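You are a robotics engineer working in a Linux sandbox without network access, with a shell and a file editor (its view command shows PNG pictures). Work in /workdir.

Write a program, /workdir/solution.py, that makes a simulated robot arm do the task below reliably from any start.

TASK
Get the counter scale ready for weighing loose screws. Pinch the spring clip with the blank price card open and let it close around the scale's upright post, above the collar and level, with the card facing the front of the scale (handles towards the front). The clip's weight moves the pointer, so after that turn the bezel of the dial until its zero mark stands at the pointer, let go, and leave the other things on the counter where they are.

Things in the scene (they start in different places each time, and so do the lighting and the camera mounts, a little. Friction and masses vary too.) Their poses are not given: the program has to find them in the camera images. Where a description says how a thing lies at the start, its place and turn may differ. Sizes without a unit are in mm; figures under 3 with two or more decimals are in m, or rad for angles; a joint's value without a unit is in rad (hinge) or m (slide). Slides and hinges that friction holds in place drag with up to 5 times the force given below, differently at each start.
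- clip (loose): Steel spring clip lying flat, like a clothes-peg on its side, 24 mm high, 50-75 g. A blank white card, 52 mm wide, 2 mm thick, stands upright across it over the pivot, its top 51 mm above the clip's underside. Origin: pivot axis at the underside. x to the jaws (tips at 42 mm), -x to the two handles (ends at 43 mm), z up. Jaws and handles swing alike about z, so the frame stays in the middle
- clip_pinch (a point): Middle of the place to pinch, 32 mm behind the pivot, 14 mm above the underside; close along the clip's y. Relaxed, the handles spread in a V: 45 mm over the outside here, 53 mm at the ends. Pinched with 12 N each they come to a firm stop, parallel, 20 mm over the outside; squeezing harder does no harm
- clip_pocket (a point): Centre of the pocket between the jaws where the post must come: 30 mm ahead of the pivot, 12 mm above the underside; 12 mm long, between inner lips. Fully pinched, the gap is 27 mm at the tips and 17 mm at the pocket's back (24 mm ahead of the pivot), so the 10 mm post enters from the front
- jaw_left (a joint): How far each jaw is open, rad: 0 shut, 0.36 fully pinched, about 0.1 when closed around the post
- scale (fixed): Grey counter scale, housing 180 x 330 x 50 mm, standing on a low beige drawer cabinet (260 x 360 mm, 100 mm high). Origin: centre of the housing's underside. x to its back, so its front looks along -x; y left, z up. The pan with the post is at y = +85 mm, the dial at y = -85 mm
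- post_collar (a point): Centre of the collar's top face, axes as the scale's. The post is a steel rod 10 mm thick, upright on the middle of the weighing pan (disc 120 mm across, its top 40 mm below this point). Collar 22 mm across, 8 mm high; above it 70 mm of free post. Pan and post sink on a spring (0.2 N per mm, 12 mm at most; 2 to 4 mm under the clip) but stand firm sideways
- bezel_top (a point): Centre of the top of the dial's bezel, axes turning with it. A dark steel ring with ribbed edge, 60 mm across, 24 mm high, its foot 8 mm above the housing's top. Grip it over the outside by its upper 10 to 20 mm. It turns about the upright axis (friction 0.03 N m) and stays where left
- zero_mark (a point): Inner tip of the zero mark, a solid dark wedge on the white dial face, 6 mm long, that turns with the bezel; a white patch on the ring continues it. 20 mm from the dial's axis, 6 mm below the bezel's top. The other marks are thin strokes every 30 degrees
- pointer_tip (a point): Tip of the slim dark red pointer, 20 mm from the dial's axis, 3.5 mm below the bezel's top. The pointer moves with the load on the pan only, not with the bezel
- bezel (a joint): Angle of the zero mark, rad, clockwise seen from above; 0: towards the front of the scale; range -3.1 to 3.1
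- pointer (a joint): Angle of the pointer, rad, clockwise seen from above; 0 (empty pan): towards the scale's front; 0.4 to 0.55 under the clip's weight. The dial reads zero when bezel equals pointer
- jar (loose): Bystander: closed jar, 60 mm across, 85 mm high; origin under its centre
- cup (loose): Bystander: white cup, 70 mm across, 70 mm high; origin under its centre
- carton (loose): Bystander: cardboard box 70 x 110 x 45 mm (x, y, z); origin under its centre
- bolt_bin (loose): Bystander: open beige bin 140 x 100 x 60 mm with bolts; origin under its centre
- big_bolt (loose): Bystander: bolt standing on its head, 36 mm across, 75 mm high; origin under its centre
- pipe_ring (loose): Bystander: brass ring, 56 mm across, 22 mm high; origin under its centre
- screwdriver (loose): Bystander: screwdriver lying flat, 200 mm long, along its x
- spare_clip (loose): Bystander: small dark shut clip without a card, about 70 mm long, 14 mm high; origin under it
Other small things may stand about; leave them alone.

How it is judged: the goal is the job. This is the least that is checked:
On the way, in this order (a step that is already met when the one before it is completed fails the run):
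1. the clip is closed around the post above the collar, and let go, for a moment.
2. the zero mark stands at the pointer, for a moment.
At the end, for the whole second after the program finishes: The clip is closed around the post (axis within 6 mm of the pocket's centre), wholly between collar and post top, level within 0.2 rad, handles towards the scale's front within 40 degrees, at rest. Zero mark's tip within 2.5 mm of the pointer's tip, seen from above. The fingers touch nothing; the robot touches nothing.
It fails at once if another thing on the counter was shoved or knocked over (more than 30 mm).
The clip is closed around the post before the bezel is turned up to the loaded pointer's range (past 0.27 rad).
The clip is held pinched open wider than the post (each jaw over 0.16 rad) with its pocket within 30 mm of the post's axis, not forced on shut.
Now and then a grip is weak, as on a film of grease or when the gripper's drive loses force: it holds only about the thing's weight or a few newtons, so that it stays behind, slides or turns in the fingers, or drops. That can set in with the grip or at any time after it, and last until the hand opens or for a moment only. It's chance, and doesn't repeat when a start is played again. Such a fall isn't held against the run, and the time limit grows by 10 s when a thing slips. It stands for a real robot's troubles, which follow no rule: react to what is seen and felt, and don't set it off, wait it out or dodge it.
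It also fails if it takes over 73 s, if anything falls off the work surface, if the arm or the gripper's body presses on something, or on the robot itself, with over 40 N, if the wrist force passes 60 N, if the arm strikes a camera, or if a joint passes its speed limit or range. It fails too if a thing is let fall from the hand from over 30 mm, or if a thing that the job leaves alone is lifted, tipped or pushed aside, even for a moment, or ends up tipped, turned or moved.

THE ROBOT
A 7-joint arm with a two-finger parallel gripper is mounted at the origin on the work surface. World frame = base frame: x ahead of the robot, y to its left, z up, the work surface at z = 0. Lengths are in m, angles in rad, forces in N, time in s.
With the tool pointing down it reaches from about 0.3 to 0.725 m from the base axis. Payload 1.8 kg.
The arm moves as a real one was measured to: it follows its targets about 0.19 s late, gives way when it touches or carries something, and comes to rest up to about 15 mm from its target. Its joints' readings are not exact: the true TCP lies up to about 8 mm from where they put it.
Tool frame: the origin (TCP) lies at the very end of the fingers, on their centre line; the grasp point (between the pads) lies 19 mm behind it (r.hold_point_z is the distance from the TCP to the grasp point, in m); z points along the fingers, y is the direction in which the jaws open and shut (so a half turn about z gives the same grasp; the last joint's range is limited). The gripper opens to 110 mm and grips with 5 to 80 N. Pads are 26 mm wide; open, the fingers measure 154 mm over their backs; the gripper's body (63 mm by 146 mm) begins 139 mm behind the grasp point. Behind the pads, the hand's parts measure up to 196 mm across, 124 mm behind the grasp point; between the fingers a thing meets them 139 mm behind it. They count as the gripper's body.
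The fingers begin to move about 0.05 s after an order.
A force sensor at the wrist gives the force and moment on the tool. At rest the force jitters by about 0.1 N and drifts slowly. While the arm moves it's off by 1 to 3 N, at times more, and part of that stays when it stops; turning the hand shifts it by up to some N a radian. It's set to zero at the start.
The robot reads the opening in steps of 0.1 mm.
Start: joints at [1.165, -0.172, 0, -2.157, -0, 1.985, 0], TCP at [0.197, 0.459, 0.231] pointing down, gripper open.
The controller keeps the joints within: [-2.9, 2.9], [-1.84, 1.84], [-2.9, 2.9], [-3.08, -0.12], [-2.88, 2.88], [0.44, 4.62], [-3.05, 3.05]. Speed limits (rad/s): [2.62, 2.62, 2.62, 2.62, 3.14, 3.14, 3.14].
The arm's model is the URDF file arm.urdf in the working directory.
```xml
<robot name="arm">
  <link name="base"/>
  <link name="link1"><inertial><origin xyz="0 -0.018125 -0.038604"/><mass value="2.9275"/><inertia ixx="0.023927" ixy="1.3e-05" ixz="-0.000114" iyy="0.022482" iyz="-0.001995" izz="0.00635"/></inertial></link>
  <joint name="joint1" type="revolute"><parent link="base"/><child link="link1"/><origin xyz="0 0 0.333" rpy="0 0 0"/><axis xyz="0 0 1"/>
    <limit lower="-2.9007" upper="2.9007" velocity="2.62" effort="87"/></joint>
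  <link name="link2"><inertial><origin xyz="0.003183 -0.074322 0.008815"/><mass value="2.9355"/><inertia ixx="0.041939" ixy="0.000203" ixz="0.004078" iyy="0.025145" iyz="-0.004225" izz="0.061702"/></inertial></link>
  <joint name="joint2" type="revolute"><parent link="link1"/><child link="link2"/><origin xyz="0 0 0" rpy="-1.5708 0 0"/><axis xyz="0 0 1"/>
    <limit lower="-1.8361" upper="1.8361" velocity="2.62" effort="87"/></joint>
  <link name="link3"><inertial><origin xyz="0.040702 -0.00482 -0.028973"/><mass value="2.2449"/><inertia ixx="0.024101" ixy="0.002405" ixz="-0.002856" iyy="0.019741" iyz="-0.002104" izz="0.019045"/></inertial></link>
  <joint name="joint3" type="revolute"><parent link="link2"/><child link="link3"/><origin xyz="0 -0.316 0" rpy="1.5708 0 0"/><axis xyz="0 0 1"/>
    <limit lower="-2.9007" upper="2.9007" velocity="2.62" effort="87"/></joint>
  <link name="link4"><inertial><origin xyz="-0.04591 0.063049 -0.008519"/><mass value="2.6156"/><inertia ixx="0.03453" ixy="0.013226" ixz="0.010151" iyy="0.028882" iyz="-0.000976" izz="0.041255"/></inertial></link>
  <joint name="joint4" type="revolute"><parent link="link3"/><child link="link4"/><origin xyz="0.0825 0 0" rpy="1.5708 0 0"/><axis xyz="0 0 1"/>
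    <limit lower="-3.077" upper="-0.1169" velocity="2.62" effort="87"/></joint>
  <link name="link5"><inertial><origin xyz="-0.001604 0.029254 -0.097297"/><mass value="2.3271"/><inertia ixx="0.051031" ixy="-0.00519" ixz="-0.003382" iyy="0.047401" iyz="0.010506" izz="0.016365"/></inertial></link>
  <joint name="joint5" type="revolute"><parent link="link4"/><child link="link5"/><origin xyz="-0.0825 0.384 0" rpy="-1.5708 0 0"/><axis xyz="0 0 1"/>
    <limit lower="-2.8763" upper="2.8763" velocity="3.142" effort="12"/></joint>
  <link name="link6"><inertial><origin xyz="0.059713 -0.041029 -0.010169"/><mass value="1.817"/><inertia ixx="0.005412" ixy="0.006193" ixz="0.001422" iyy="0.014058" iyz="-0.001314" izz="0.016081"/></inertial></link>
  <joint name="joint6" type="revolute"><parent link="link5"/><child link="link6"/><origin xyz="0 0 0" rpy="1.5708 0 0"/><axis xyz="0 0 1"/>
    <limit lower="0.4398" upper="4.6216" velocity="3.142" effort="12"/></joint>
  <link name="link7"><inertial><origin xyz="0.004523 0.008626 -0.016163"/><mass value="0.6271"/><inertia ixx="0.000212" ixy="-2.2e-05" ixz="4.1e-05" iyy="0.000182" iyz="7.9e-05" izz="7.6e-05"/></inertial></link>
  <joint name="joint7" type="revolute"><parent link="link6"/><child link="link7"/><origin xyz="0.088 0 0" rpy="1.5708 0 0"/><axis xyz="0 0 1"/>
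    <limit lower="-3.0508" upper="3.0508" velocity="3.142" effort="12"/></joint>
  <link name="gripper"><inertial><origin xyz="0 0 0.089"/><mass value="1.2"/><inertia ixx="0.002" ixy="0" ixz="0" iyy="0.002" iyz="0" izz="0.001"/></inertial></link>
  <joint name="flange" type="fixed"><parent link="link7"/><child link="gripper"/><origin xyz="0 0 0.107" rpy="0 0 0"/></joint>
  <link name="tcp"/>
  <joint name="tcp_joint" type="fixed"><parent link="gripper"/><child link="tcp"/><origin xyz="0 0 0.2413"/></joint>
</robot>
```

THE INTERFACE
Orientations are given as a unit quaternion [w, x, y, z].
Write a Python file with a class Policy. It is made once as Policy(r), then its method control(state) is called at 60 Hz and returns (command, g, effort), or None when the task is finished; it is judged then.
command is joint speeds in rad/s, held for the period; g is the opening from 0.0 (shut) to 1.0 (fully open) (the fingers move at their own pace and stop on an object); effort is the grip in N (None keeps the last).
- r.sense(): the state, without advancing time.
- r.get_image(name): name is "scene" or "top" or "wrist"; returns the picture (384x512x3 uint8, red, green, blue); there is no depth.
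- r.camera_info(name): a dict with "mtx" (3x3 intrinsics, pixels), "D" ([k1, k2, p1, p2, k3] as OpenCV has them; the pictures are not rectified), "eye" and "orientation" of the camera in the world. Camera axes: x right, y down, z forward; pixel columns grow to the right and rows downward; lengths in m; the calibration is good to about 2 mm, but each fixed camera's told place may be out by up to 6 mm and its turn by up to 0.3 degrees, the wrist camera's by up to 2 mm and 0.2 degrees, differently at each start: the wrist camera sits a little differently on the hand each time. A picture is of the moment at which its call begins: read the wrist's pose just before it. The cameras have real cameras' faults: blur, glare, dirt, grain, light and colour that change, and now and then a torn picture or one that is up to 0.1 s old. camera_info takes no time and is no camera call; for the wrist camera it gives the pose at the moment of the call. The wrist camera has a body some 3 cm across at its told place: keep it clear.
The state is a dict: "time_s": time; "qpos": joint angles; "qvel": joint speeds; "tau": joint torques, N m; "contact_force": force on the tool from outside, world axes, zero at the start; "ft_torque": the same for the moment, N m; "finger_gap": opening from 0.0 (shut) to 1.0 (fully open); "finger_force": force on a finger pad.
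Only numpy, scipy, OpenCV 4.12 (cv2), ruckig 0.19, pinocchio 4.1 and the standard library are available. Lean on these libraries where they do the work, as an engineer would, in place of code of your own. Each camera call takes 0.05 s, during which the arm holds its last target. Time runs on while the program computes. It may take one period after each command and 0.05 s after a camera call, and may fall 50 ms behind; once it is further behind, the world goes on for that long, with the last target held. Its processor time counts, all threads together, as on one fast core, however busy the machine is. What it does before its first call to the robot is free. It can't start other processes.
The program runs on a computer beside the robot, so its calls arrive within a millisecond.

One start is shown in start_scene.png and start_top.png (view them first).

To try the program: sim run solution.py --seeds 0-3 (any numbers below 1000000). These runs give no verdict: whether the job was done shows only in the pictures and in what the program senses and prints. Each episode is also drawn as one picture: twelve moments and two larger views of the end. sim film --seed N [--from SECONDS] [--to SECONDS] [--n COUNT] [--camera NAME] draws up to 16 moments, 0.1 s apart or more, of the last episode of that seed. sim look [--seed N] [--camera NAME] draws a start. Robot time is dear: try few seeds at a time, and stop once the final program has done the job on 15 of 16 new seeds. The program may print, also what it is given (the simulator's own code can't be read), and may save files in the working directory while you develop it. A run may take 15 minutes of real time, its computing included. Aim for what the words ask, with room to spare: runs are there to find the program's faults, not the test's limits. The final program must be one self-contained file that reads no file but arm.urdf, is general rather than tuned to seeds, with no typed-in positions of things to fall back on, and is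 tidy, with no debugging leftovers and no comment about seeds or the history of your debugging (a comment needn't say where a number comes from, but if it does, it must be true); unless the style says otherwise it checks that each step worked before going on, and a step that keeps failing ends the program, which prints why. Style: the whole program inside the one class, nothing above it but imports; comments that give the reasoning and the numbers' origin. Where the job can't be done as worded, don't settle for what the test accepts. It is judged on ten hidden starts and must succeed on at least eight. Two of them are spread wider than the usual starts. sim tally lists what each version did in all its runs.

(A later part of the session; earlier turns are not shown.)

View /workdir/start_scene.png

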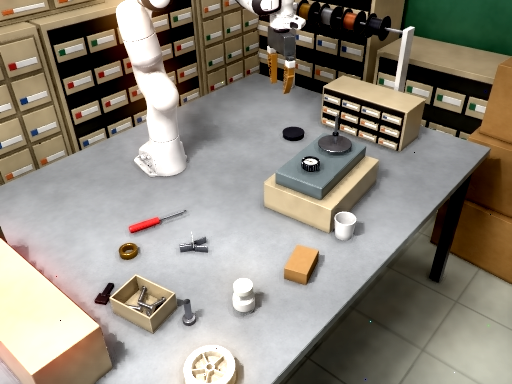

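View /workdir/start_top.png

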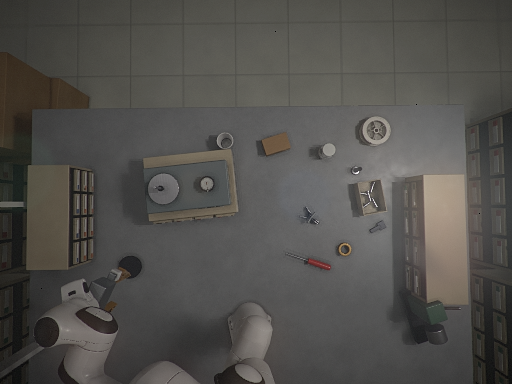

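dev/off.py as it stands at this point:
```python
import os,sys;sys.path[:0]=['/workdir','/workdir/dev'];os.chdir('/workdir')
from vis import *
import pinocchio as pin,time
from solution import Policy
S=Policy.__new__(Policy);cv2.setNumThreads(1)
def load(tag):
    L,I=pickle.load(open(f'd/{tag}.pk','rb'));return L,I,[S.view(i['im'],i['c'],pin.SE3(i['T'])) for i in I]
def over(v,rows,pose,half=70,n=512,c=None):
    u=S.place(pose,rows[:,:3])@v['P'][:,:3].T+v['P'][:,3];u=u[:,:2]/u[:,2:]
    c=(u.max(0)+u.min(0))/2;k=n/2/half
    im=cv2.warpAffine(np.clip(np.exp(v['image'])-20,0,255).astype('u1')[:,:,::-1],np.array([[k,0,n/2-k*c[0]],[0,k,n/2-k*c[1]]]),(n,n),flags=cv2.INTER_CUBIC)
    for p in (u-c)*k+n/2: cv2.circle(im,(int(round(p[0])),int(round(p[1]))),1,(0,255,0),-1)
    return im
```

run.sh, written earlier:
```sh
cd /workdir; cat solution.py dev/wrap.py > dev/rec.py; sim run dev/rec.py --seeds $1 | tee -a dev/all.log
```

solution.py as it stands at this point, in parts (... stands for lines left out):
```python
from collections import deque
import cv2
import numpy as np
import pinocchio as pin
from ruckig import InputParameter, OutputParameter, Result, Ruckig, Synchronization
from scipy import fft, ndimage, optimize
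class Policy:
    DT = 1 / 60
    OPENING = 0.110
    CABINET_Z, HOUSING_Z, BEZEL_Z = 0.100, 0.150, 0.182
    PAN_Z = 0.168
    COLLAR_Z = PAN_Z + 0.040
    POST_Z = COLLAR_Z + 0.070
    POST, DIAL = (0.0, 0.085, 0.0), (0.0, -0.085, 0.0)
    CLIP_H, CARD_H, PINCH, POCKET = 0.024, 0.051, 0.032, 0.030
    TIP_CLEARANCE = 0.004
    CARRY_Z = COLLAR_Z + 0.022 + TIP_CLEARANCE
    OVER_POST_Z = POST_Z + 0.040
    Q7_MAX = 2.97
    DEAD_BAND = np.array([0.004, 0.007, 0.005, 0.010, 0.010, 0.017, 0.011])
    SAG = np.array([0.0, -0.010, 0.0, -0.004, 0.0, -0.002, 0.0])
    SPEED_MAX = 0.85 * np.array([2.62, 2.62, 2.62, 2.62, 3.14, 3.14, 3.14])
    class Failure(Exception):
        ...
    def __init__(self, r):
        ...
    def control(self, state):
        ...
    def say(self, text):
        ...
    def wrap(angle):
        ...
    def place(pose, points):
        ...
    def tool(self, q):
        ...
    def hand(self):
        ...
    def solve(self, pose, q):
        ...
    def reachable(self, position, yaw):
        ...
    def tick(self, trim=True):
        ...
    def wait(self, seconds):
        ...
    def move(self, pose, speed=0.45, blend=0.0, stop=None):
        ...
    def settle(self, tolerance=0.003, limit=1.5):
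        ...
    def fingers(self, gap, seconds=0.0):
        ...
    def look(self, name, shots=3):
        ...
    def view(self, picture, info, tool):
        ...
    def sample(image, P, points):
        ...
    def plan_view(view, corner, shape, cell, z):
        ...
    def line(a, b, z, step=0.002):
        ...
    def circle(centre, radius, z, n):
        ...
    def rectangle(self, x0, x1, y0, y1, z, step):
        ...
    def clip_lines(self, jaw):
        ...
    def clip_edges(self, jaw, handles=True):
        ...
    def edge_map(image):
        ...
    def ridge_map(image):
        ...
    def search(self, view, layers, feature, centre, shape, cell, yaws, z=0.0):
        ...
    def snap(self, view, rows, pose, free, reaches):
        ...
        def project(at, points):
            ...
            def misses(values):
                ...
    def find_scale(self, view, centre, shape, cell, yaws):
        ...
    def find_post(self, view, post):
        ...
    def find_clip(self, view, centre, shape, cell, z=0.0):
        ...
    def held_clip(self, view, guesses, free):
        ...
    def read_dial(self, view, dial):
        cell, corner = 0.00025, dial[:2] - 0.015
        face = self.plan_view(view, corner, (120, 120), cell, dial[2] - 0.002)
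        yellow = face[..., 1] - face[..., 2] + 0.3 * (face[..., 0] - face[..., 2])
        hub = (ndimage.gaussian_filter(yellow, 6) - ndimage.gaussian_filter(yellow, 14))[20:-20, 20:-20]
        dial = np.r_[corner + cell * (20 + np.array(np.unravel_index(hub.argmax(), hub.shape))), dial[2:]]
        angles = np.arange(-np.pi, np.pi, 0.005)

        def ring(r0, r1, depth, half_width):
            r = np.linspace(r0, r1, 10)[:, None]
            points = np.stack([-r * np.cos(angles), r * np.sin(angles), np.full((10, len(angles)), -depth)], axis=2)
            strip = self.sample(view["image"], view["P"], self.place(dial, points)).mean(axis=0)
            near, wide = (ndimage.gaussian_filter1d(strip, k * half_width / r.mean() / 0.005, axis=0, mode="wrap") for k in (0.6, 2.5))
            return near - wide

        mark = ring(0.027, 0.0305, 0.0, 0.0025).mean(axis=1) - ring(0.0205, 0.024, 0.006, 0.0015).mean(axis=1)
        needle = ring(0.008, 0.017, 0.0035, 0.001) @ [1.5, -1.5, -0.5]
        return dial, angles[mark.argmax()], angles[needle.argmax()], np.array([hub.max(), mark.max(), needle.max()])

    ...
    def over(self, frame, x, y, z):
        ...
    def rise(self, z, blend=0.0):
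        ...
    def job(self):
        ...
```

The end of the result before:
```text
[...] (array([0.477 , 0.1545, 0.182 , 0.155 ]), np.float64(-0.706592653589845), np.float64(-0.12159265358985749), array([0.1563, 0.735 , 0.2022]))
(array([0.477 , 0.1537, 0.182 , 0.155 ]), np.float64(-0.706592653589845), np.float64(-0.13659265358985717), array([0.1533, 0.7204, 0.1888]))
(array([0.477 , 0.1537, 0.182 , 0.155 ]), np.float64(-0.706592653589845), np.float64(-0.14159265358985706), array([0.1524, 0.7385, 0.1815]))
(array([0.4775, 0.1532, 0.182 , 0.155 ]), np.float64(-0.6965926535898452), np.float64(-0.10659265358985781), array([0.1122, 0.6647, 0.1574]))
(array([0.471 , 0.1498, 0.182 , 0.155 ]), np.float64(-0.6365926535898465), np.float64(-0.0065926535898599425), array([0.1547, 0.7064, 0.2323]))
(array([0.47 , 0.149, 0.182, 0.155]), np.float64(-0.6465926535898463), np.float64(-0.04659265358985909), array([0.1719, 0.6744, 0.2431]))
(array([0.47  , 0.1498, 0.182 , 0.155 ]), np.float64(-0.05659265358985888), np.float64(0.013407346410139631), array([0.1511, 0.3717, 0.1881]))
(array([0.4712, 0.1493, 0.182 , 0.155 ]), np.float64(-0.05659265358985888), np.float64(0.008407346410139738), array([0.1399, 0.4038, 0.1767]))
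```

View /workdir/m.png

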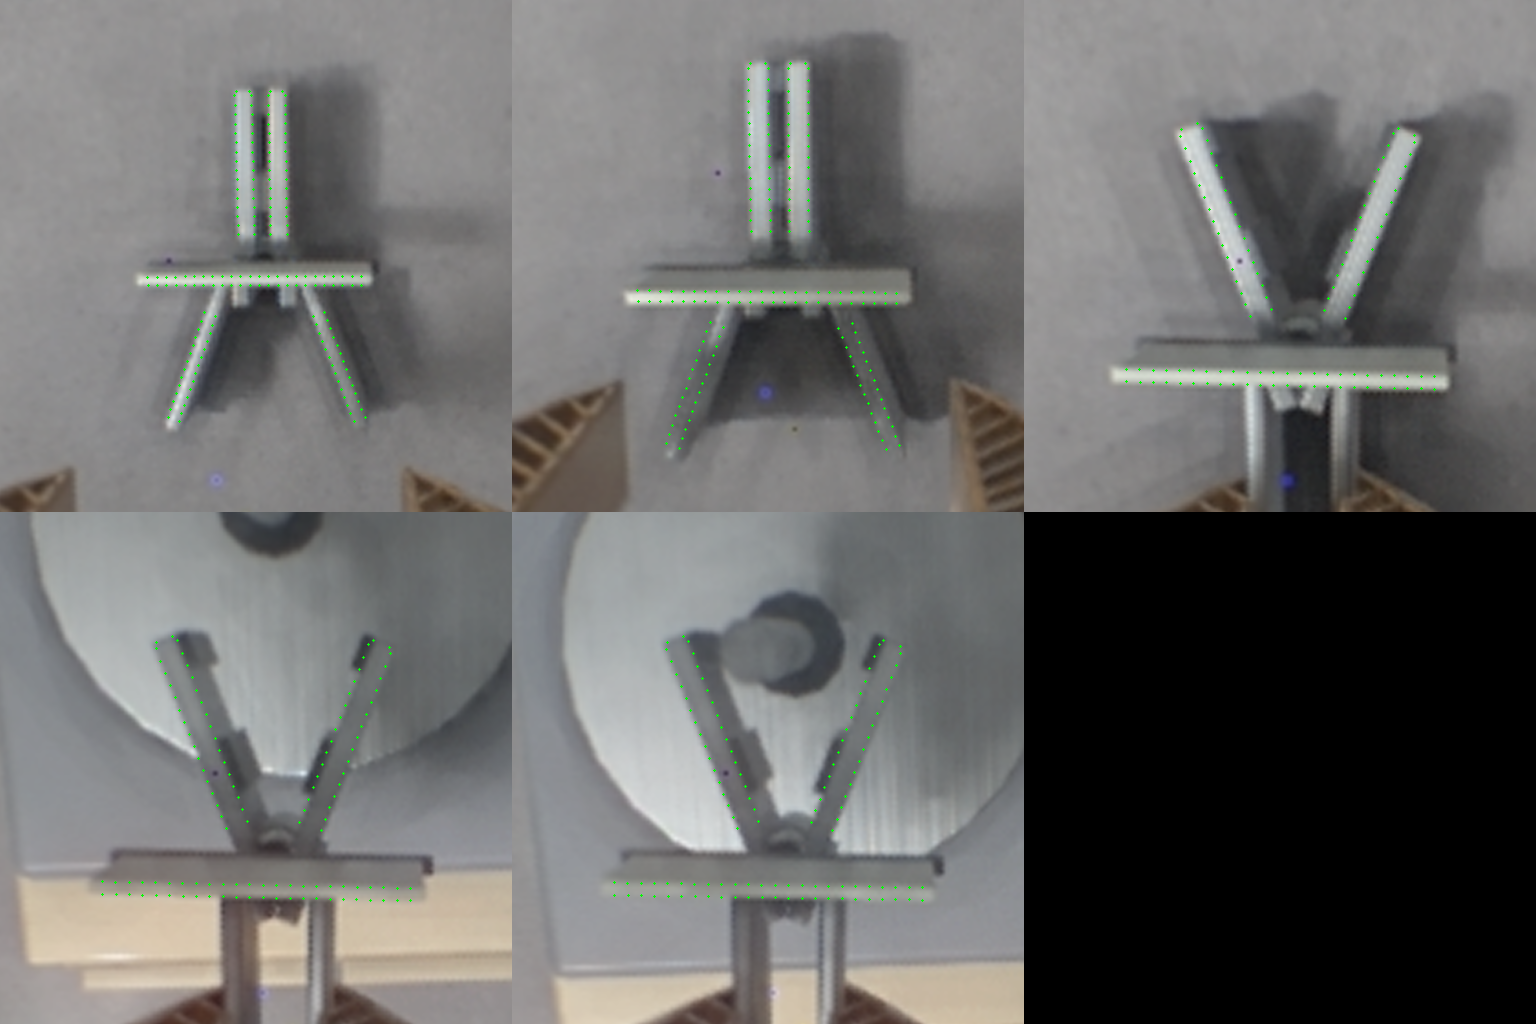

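```bash
cd /workdir; python - <<'E'
s=open('solution.py').read()
s=s.replace("dial[:2] - 0.015","dial[:2] - 0.020").replace("(120, 120), cell, dial[2] - 0.002","(160, 160), cell, dial[2] - 0.003")
open('solution.py','w').write(s)
E
sh run.sh 9; sh run.sh 13;  sh run.sh 15
```

```text
seed 9: ran (30.02 s, 0.28 s of it while the program computed)
  peaks (forces smoothed over 0.04 s; joint_speed as a share of its limit): {'wrist_N': 6.61, 'joint_speed': 0.53}
  printed:
    [  0.0 s] scale [ 0.535  0.205  0.    -0.05 ] 0.55
    [  0.0 s] clip [(array([ 0.506, -0.156,  0.   ,  0.24 ]), 0.2887769304215908), (array([ 0.746, -0.402,  0.   ,  4.68 ]), 0.14236636832356453), (array([ 0.479, -0.681,  0.   ,  3.12 ]), 0.12515923380851746)]
    [  2.9 s] scale [ 0.538  0.199  0.    -0.01 ] 0.63
    [  2.9 s] post [ 0.5361  0.2855 -0.0001 -0.01  ] 0.69
    [  2.9 s] dial (array([ 0.5347,  0.114 ,  0.1819, -0.01  ]), -0.8315926535898424, -0.06159265358985877, array([0.1043, 0.6757, 0.1289]))
    [  4.8 s] clip [(array([ 0.504, -0.168,  0.   ,  0.24 ]), 0.7816520929336548), (array([ 0.554, -0.156,  0.   ,  3.36 ]), 0.3048281967639923), (array([ 0.704, -0.214,  0.   ,  0.12 ]), 0.22109812032431364)]
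    [  6.4 s] clip [ 0.5014 -0.1654  0.      0.28  ] 0.56
    [  6.4 s] clip [ 0.502  -0.1655  0.      0.2579] 0.65
    [  9.2 s] touch [ 0.4727 -0.1716  0.0018  0.2591]
    [ 10.8 s] pinched 0.0165
    [ 10.8 s] held [ 0.0348 -0.0005 -0.003   0.0207  0.    ] 0.69
    [ 14.2 s] post [ 0.5366  0.2876  0.0026 -0.01  ] 0.58
    [ 14.2 s] held (array([ 0.0352, -0.0015,  0.0047,  0.022 ,  0.0283]), 0.44092265)
    [ 14.2 s] held [ 0.0347 -0.0007 -0.003   0.0202  0.    ] 0.38 gap 0.0165
    [ 14.2 s] miss [-0.0364 -0.0013]
    [ 16.1 s] post [ 0.5364  0.2862  0.0023 -0.01  ] 0.53
    [ 16.1 s] held (array([ 0.034 , -0.0009, -0.0025,  0.0164,  0.0173]), 0.4294633)
    [ 16.1 s] held [ 0.0347 -0.0008 -0.003   0.015   0.    ] 0.42 gap 0.0165
    [ 16.1 s] miss [0.0006 0.0007]
    [ 18.8 s] on post [0.502  0.2888 0.1804 0.0022 0.    ] 0.43 [-0.0057  0.0035  0.1827]
    [ 21.1 s] dial [ 0.528   0.1137  0.1798 -0.01  ] -0.817 0.398 [0.1446 0.7769 0.1904]
    [ 24.3 s] dial (array([ 0.5275,  0.1127,  0.1798, -0.01  ]), -0.8215926535898426, 0.4234073464101309, array([0.115 , 0.7116, 0.1543]))
    [ 24.8 s] gripped 0.0571
    [ 26.6 s] dial (array([ 0.5262,  0.1149,  0.1798, -0.01  ]), 0.39340734641013153, 0.4034073464101313, array([0.1401, 0.2777, 0.1609]))
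    [ 28.6 s] dial (array([ 0.5275,  0.1144,  0.1798, -0.01  ]), 0.38840734641013164, 0.39340734641013153, array([0.1492, 0.4283, 0.1854]))
    [ 28.6 s] done
    tag 86958
seed 9 drawn, picture: /workdir/pics/film_6_9.png
1 run
seed 13: ran (32.27 s, 0.23 s of it while the program computed)
  peaks (forces smoothed over 0.04 s; joint_speed as a share of its limit): {'wrist_N': 10.18, 'joint_speed': 0.69}
  printed:
    [  0.0 s] scale [ 0.61   0.195  0.    -0.1  ] 0.62
    [  0.0 s] clip [(array([ 0.584, -0.144,  0.   ,  1.32 ]), 0.21538103558123112), (array([ 0.782, -0.018,  0.   ,  4.8  ]), 0.16650674119591713), (array([0.56 , 0.678, 0.   , 6.24 ]), 0.1615181267261505)]
    [  2.5 s] scale [ 0.616  0.192  0.    -0.1  ] 0.60
    [  2.5 s] post [ 0.6222  0.2771  0.0017 -0.1   ] 0.72
    [  2.5 s] dial (array([ 0.6038,  0.107 ,  0.1837, -0.1   ]), -0.9265926535898403, -0.06159265358985877, array([0.1164, 0.7221, 0.1043]))
    [  4.3 s] clip [(array([ 0.582, -0.154,  0.   ,  1.44 ]), 0.47423824667930603), (array([ 0.592, -0.102,  0.   ,  4.56 ]), 0.258518410846591), (array([ 0.782, -0.276,  0.   ,  5.16 ]), 0.17020341008901596)]
    [  6.8 s] clip [ 0.582  -0.1527  0.      1.36  ] 0.66
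    [  6.8 s] clip [ 0.5813 -0.153   0.      1.379 ] 0.56
    [  9.8 s] touch [ 0.5741 -0.1801  0.0026  1.3789]
    [ 11.1 s] pinched 0.0165
    [ 11.1 s] held [ 0.0367 -0.0009 -0.003   0.0167  0.    ] 0.55
    [ 14.9 s] post [ 0.6225  0.2789  0.0032 -0.1   ] 0.62
    [ 14.9 s] held (array([ 0.0359, -0.0006, -0.0019,  0.0164,  0.0227]), 0.50821185)
    [ 14.9 s] held [ 0.0368 -0.0005 -0.003   0.0186  0.    ] 0.48 gap 0.0165
    [ 14.9 s] miss [-0.033   0.0026]
    [ 16.9 s] post [ 0.6223  0.2778  0.0029 -0.1   ] 0.56
    [ 16.9 s] held (array([ 0.0354, -0.0011,  0.0018,  0.0168,  0.0497]), 0.4887619)
    [ 16.9 s] held [ 0.0367 -0.0005 -0.003   0.019   0.    ] 0.43 gap 0.0165
    [ 16.9 s] miss [0.     0.0012]
    [ 20.6 s] on post [ 0.5919  0.2811  0.2072 -0.087   0.    ] 0.37 [-0.0017  0.0016  0.209 ]
    [ 23.0 s] dial [ 0.5972  0.1069  0.1802 -0.1   ] -0.902 0.528 [0.1558 0.7835 0.1706]
    [ 26.2 s] dial (array([ 0.5972,  0.1059,  0.1802, -0.1   ]), -0.9115926535898407, 0.5034073464101292, array([0.1914, 0.7602, 0.2035]))
    [ 26.6 s] gripped 0.0571
    [ 29.1 s] dial (array([ 0.5954,  0.1084,  0.1802, -0.1   ]), 0.5234073464101288, 0.5184073464101289, array([0.1748, 0.632 , 0.2394]))
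    [ 30.8 s] dial (array([ 0.5967,  0.1079,  0.1802, -0.1   ]), 0.5234073464101288, 0.513407346410129, array([0.1699, 0.6264, 0.1891]))
    [ 30.8 s] done
    tag 26172
seed 13 drawn, picture: /workdir/pics/film_7_13.png
1 run
seed 15: ran (32.0 s, 0.22 s of it while the program computed)
  peaks (forces smoothed over 0.04 s; joint_speed as a share of its limit): {'wrist_N': 6.13, 'joint_speed': 0.5}
  printed:
    [  0.0 s] scale [ 0.61   0.095  0.    -0.15 ] 0.83
    [  0.0 s] clip [(array([ 0.446, -0.141,  0.   ,  5.88 ]), 0.4327943427488208), (array([ 0.569, -0.465,  0.   ,  0.24 ]), 0.22843418270349503), (array([ 0.794, -0.606,  0.   ,  2.52 ]), 0.227898720651865)]
    [  2.8 s] scale [ 0.616  0.092  0.    -0.11 ] 0.72
    [  2.8 s] post [ 0.626   0.1767  0.001  -0.11  ] 0.74
    [  2.8 s] dial (array([ 0.6038,  0.0069,  0.183 , -0.11  ]), -0.4215926535898511, -0.011592653589859836, array([0.1239, 0.7082, 0.1325]))
    [  5.3 s] clip [(array([ 0.45 , -0.149,  0.   ,  5.88 ]), 0.7617959110066295), (array([ 0.498, -0.169,  0.   ,  2.76 ]), 0.2764114625751972), (array([ 0.392, -0.159,  0.   ,  0.   ]), 0.19471237622201443)]
    [  7.1 s] clip [ 0.4513 -0.1451  0.      5.88  ] 0.73
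    [  7.1 s] clip [ 0.4507 -0.1455  0.      5.8771] 0.69
    [ 10.5 s] touch [ 0.4288 -0.1359  0.0016 -0.4069]
    [ 12.2 s] pinched 0.0165
    [ 12.2 s] held [ 0.0347  0.0012 -0.003  -0.0066  0.    ] 0.65
    [ 15.6 s] post [ 0.6272  0.1784  0.0026 -0.11  ] 0.69
    [ 15.6 s] held (array([ 0.0349,  0.0012, -0.004 , -0.0108, -0.0022]), 0.5251335)
    [ 15.6 s] held [ 0.035   0.0011 -0.003  -0.0102  0.    ] 0.53 gap 0.0165
    [ 15.6 s] miss [-0.036   0.0041]
    [ 17.4 s] post [ 0.6267  0.1771  0.0025 -0.11  ] 0.61
    [ 17.4 s] held (array([ 0.0363,  0.0009, -0.0017, -0.0061, -0.0244]), 0.49161962)
    [ 17.4 s] held [ 0.0351  0.0013 -0.003  -0.0139  0.    ] 0.47 gap 0.0165
    [ 17.4 s] miss [0.0007 0.0018]
    [ 21.0 s] on post [ 0.5955  0.1814  0.2036 -0.1081  0.    ] 0.49 [-0.0021  0.0018  0.2054]
    [ 23.6 s] dial [ 0.5972  0.0069  0.1801 -0.11  ] -0.397 0.488 [0.1781 0.8438 0.2099]
    [ 26.5 s] dial (array([ 0.5957,  0.0059,  0.1801, -0.11  ]), -0.39159265358985174, 0.4834073464101296, array([0.2059, 0.8304, 0.2136]))
    [ 26.9 s] gripped 0.0573
    [ 28.7 s] dial (array([ 0.5975,  0.0084,  0.1801, -0.11  ]), 0.4784073464101297, 0.4934073464101294, array([0.1918, 0.9409, 0.2599]))
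    [ 30.6 s] dial (array([ 0.5982,  0.0071,  0.1801, -0.11  ]), 0.4834073464101296, 0.5034073464101292, array([0.1673, 0.9265, 0.1913]))
    [ 30.6 s] done
    tag 57486
seed 15 drawn, picture: /workdir/pics/film_8_15.png
1 run
```

```bash
cd /workdir/dev; python -c "
from off import *
o=[]
for t in (86958,26172,57486):
    L,I,V=load(t)
    o+=[cv2.resize(I[k]['im'][40:240,130:330,::-1],(400,400),interpolation=cv2.INTER_CUBIC) for k in (6,7,8,12)]
mont(o,4)
"; cd ..; sim film --seed 9 --from 15.5 --to 21 --n 12 --camera scene
```

View /workdir/m.png

View /workdir/pics/film_6_9.png

```text
picture: /workdir/pics/part_0_9.png
```

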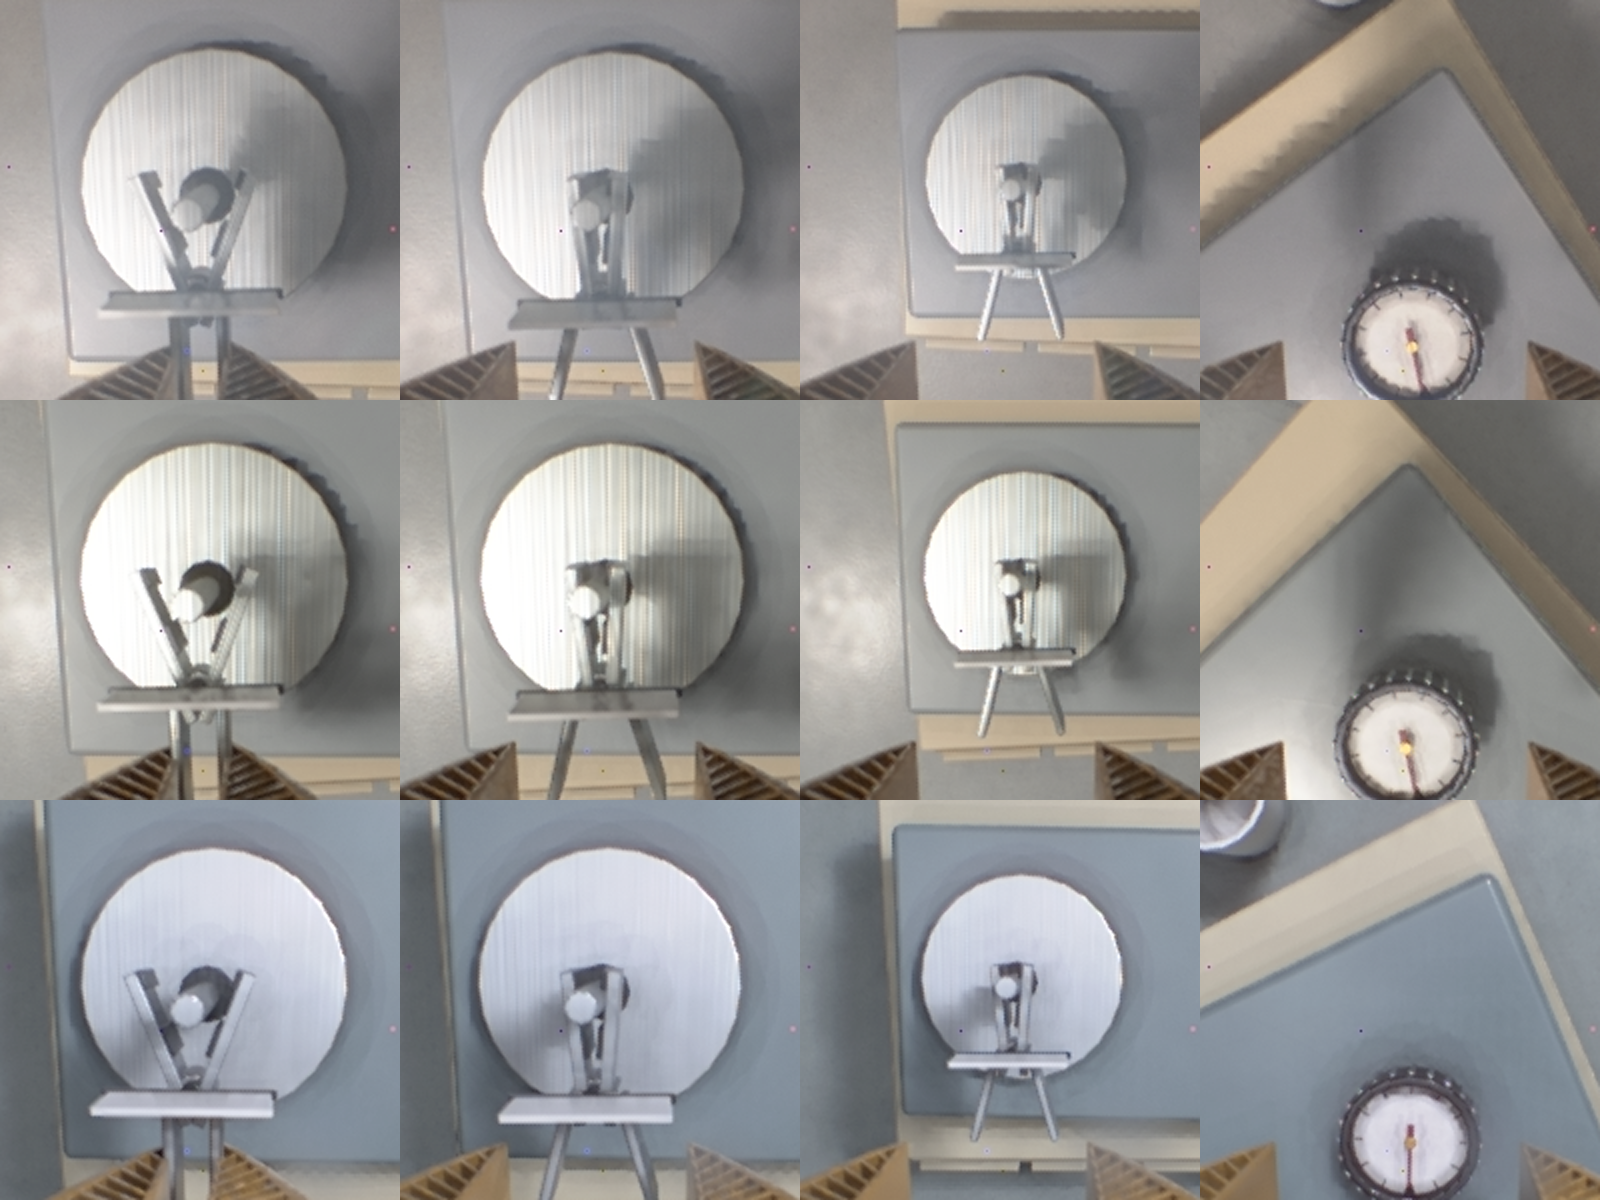

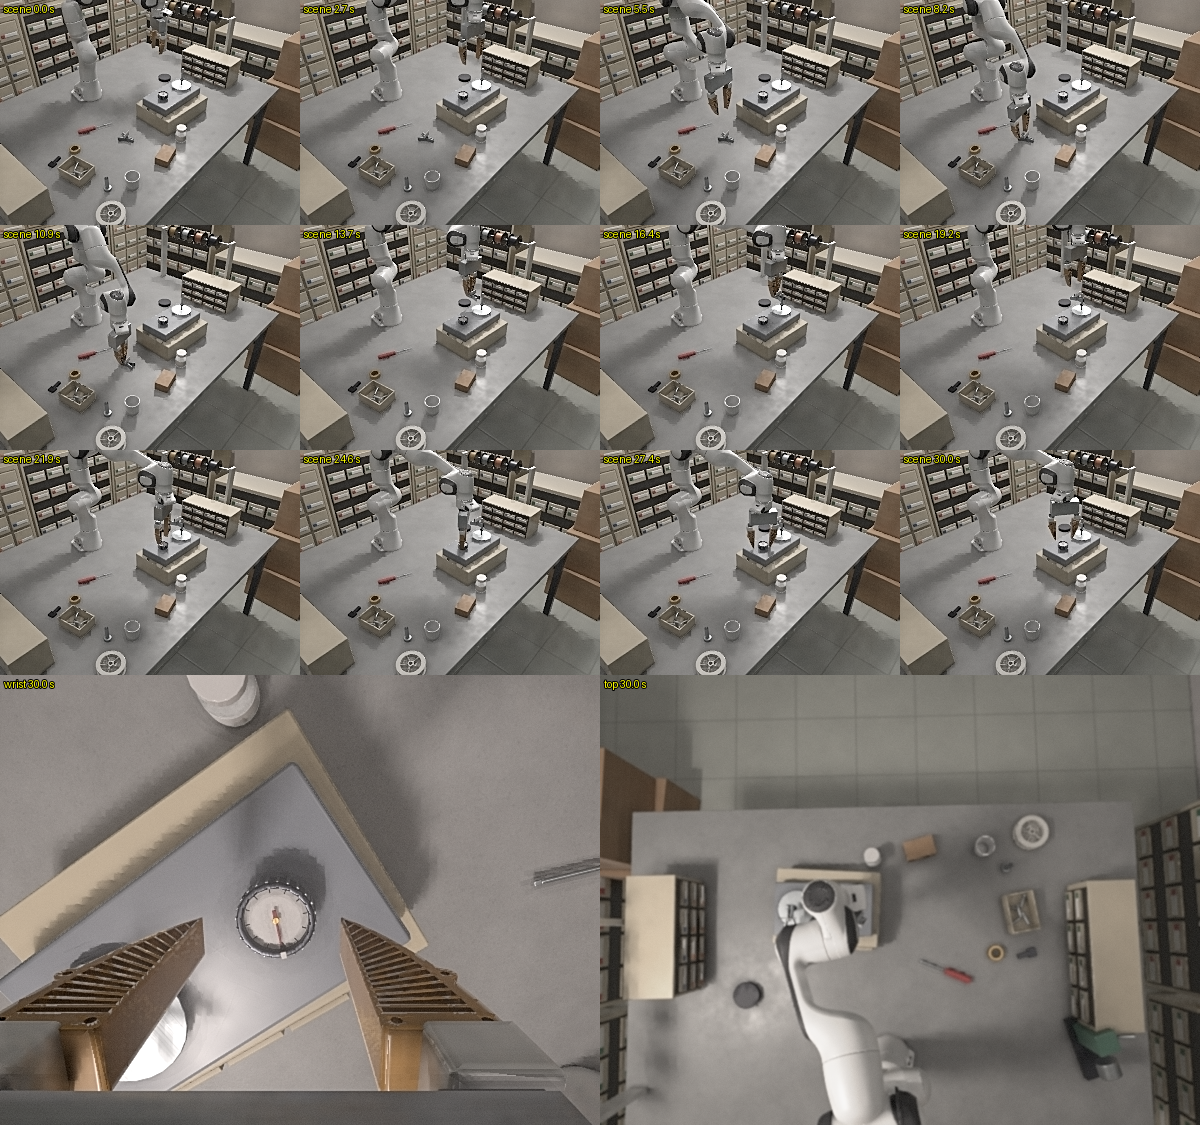

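View /workdir/pics/part_0_9.png

```bash
cd /workdir/dev; python -c "
from off import *
o=[]
for t in (86958,57486):
    L,I,V=load(t)
    def hv(k,k0=6):
        v=view(I[k]);H=I[k0]['T']@np.diag([1,-1,-1,1.]);v['eye']=H[:3,:3].T@(v['eye']-H[:3,3]);v['R']=H[:3,:3].T@v['R'];print(v['eye']);return v
    o+=[rect(hv(k),[.035,0,.021],0,.055) for k in (6,7,8)]
    for r in L[::2]:
      if I[6]['t']<r[0]<I[7]['t'] and .0166<r[36]<.05: print(round(r[0],2),((r[22:26]-r[26:30])*1e3).round(1),r[30:33].round(1),r[33:36].round(3),r[36:].round(4))
mont(o,3)
"
```

View /workdir/m.png

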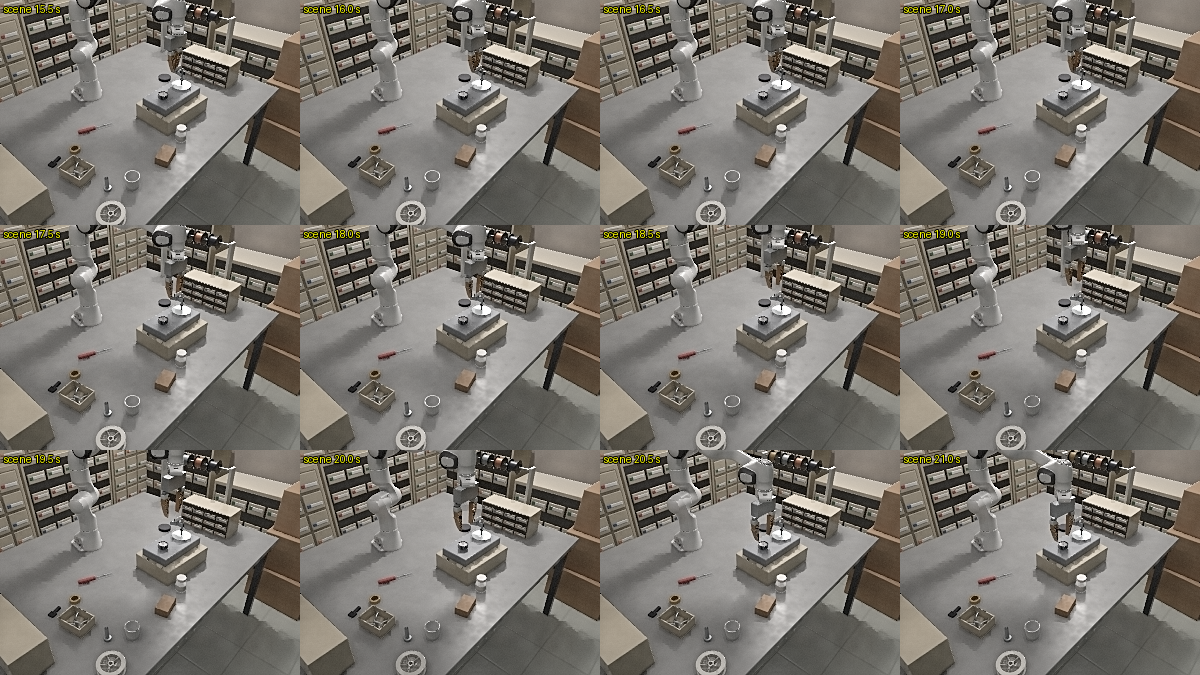

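```text
[ 0.0778 -0.0201  0.2222]
[ 0.078  -0.0212  0.2238]
[ 0.0728 -0.0233  0.3128]
16.9 [ 0.3  0.6 -0.3 -0.4] [-1.6 -1.5 -0.7] [ 0.045 -0.044  0.048] [ 0.0171 29.5514]
16.93 [ 0.4  0.4 -0.3 -0.5] [-1.4 -1.6 -0.8] [ 0.06  -0.042  0.05 ] [ 0.0188 11.2224]
16.97 [ 0.5  0.3 -0.3 -0.6] [-1.6 -1.6 -0.8] [ 0.009 -0.043  0.044] [0.0208 9.4931]
17.0 [ 0.6  0.2 -0.3 -0.6] [-1.6 -1.7 -0.8] [ 0.026 -0.06   0.041] [0.0232 8.3602]
17.03 [ 0.6  0.1 -0.3 -0.6] [-1.4 -1.4 -0.7] [ 0.044 -0.067  0.049] [0.0257 7.3379]
17.07 [ 0.7  0.1 -0.3 -0.6] [-1.6 -1.6 -0.7] [ 0.041 -0.044  0.039] [0.0282 6.6378]
17.1 [ 0.7  0.1 -0.3 -0.6] [-1.6 -1.5 -0.6] [ 0.04  -0.04   0.045] [0.0308 6.0367]
17.13 [ 0.7  0.1 -0.3 -0.6] [-1.5 -1.5 -0.6] [ 0.057 -0.039  0.034] [0.0335 5.4926]
17.17 [ 0.7  0.1 -0.3 -0.6] [-1.5 -1.4 -0.7] [ 0.034 -0.05   0.026] [0.0361 4.9394]
17.2 [ 0.7  0.  -0.3 -0.7] [-1.7 -2.  -0.7] [-0.172 -0.056  0.012] [0.0388 4.3315]
17.23 [ 0.7 -0.  -0.3 -0.9] [-0.9 -2.2 -1.2] [-0.201 -0.401  0.004] [0.0416 2.6236]
17.27 [ 0.9 -0.2 -0.3 -1.2] [-1.7 -1.6 -0.5] [ 0.023 -0.03   0.036] [0.0442 0.158 ]
17.3 [ 0.9 -0.3 -0.2 -1.2] [-1.  -1.5  0. ] [ 0.105 -0.145  0.041] [0.0467 0.    ]
17.33 [ 1.  -0.3 -0.1 -1.1] [-1.7 -1.5 -0.5] [ 0.034 -0.014  0.038] [0.0495 0.    ]
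[ 0.0778 -0.0201  0.2221]
[ 0.0771 -0.0223  0.223 ]
[ 0.0726 -0.0244  0.3122]
19.17 [0.2 0.1 0.6 1. ] [ 0.8 -1.5 -0.5] [ 0.089 -0.013 -0.044] [ 0.0178 17.5434]
19.2 [ 0.1 -0.1  0.6  0.8] [ 0.6 -1.5 -0.4] [ 0.076 -0.021 -0.049] [0.0196 9.8765]
19.23 [-0.1 -0.2  0.5  0.7] [ 0.5 -1.6 -0.3] [ 0.07  -0.02  -0.042] [0.0219 8.4956]
19.27 [-0.2 -0.4  0.5  0.5] [ 0.6 -1.5 -0.5] [ 0.073  0.001 -0.048] [0.0244 7.5116]
19.3 [-0.2 -0.5  0.4  0.4] [ 0.6 -1.5 -0.6] [ 0.069  0.002 -0.05 ] [0.0269 6.8263]
19.33 [-0.2 -0.5  0.4  0.3] [ 0.6 -1.3 -0.5] [ 0.059 -0.017 -0.046] [0.0295 6.2352]
19.37 [-0.2 -0.5  0.3  0.3] [ 0.6 -1.3 -0.4] [ 0.07  -0.026 -0.044] [0.0323 5.7014]
19.4 [-0.2 -0.5  0.3  0.3] [ 0.6 -1.3 -0.4] [ 0.075 -0.011 -0.046] [0.0348 5.2168]
19.43 [-0.2 -0.5  0.3  0.3] [ 0.8 -1.3 -0.6] [ 0.122 -0.083 -0.021] [0.0376 4.6002]
19.47 [-0.2 -0.5  0.4  0.3] [ 1.7 -0.9 -0.7] [ 0.173 -0.41  -0.021] [0.0401 2.07  ]
19.5 [-0.2 -0.6  0.4  0.2] [ 3.7 -1.3 -0.5] [-0.008 -1.039 -0.048] [0.0429 1.2446]
19.53 [-0.2 -0.7  0.4 -0. ] [ 0.6 -1.7 -0.3] [-0.052  0.026 -0.042] [0.0454 0.    ]
19.57 [-0.2 -0.8  0.4 -0.1] [ 0.4 -1.6  0.1] [-0.005  0.    -0.035] [0.0482 0.    ]
```

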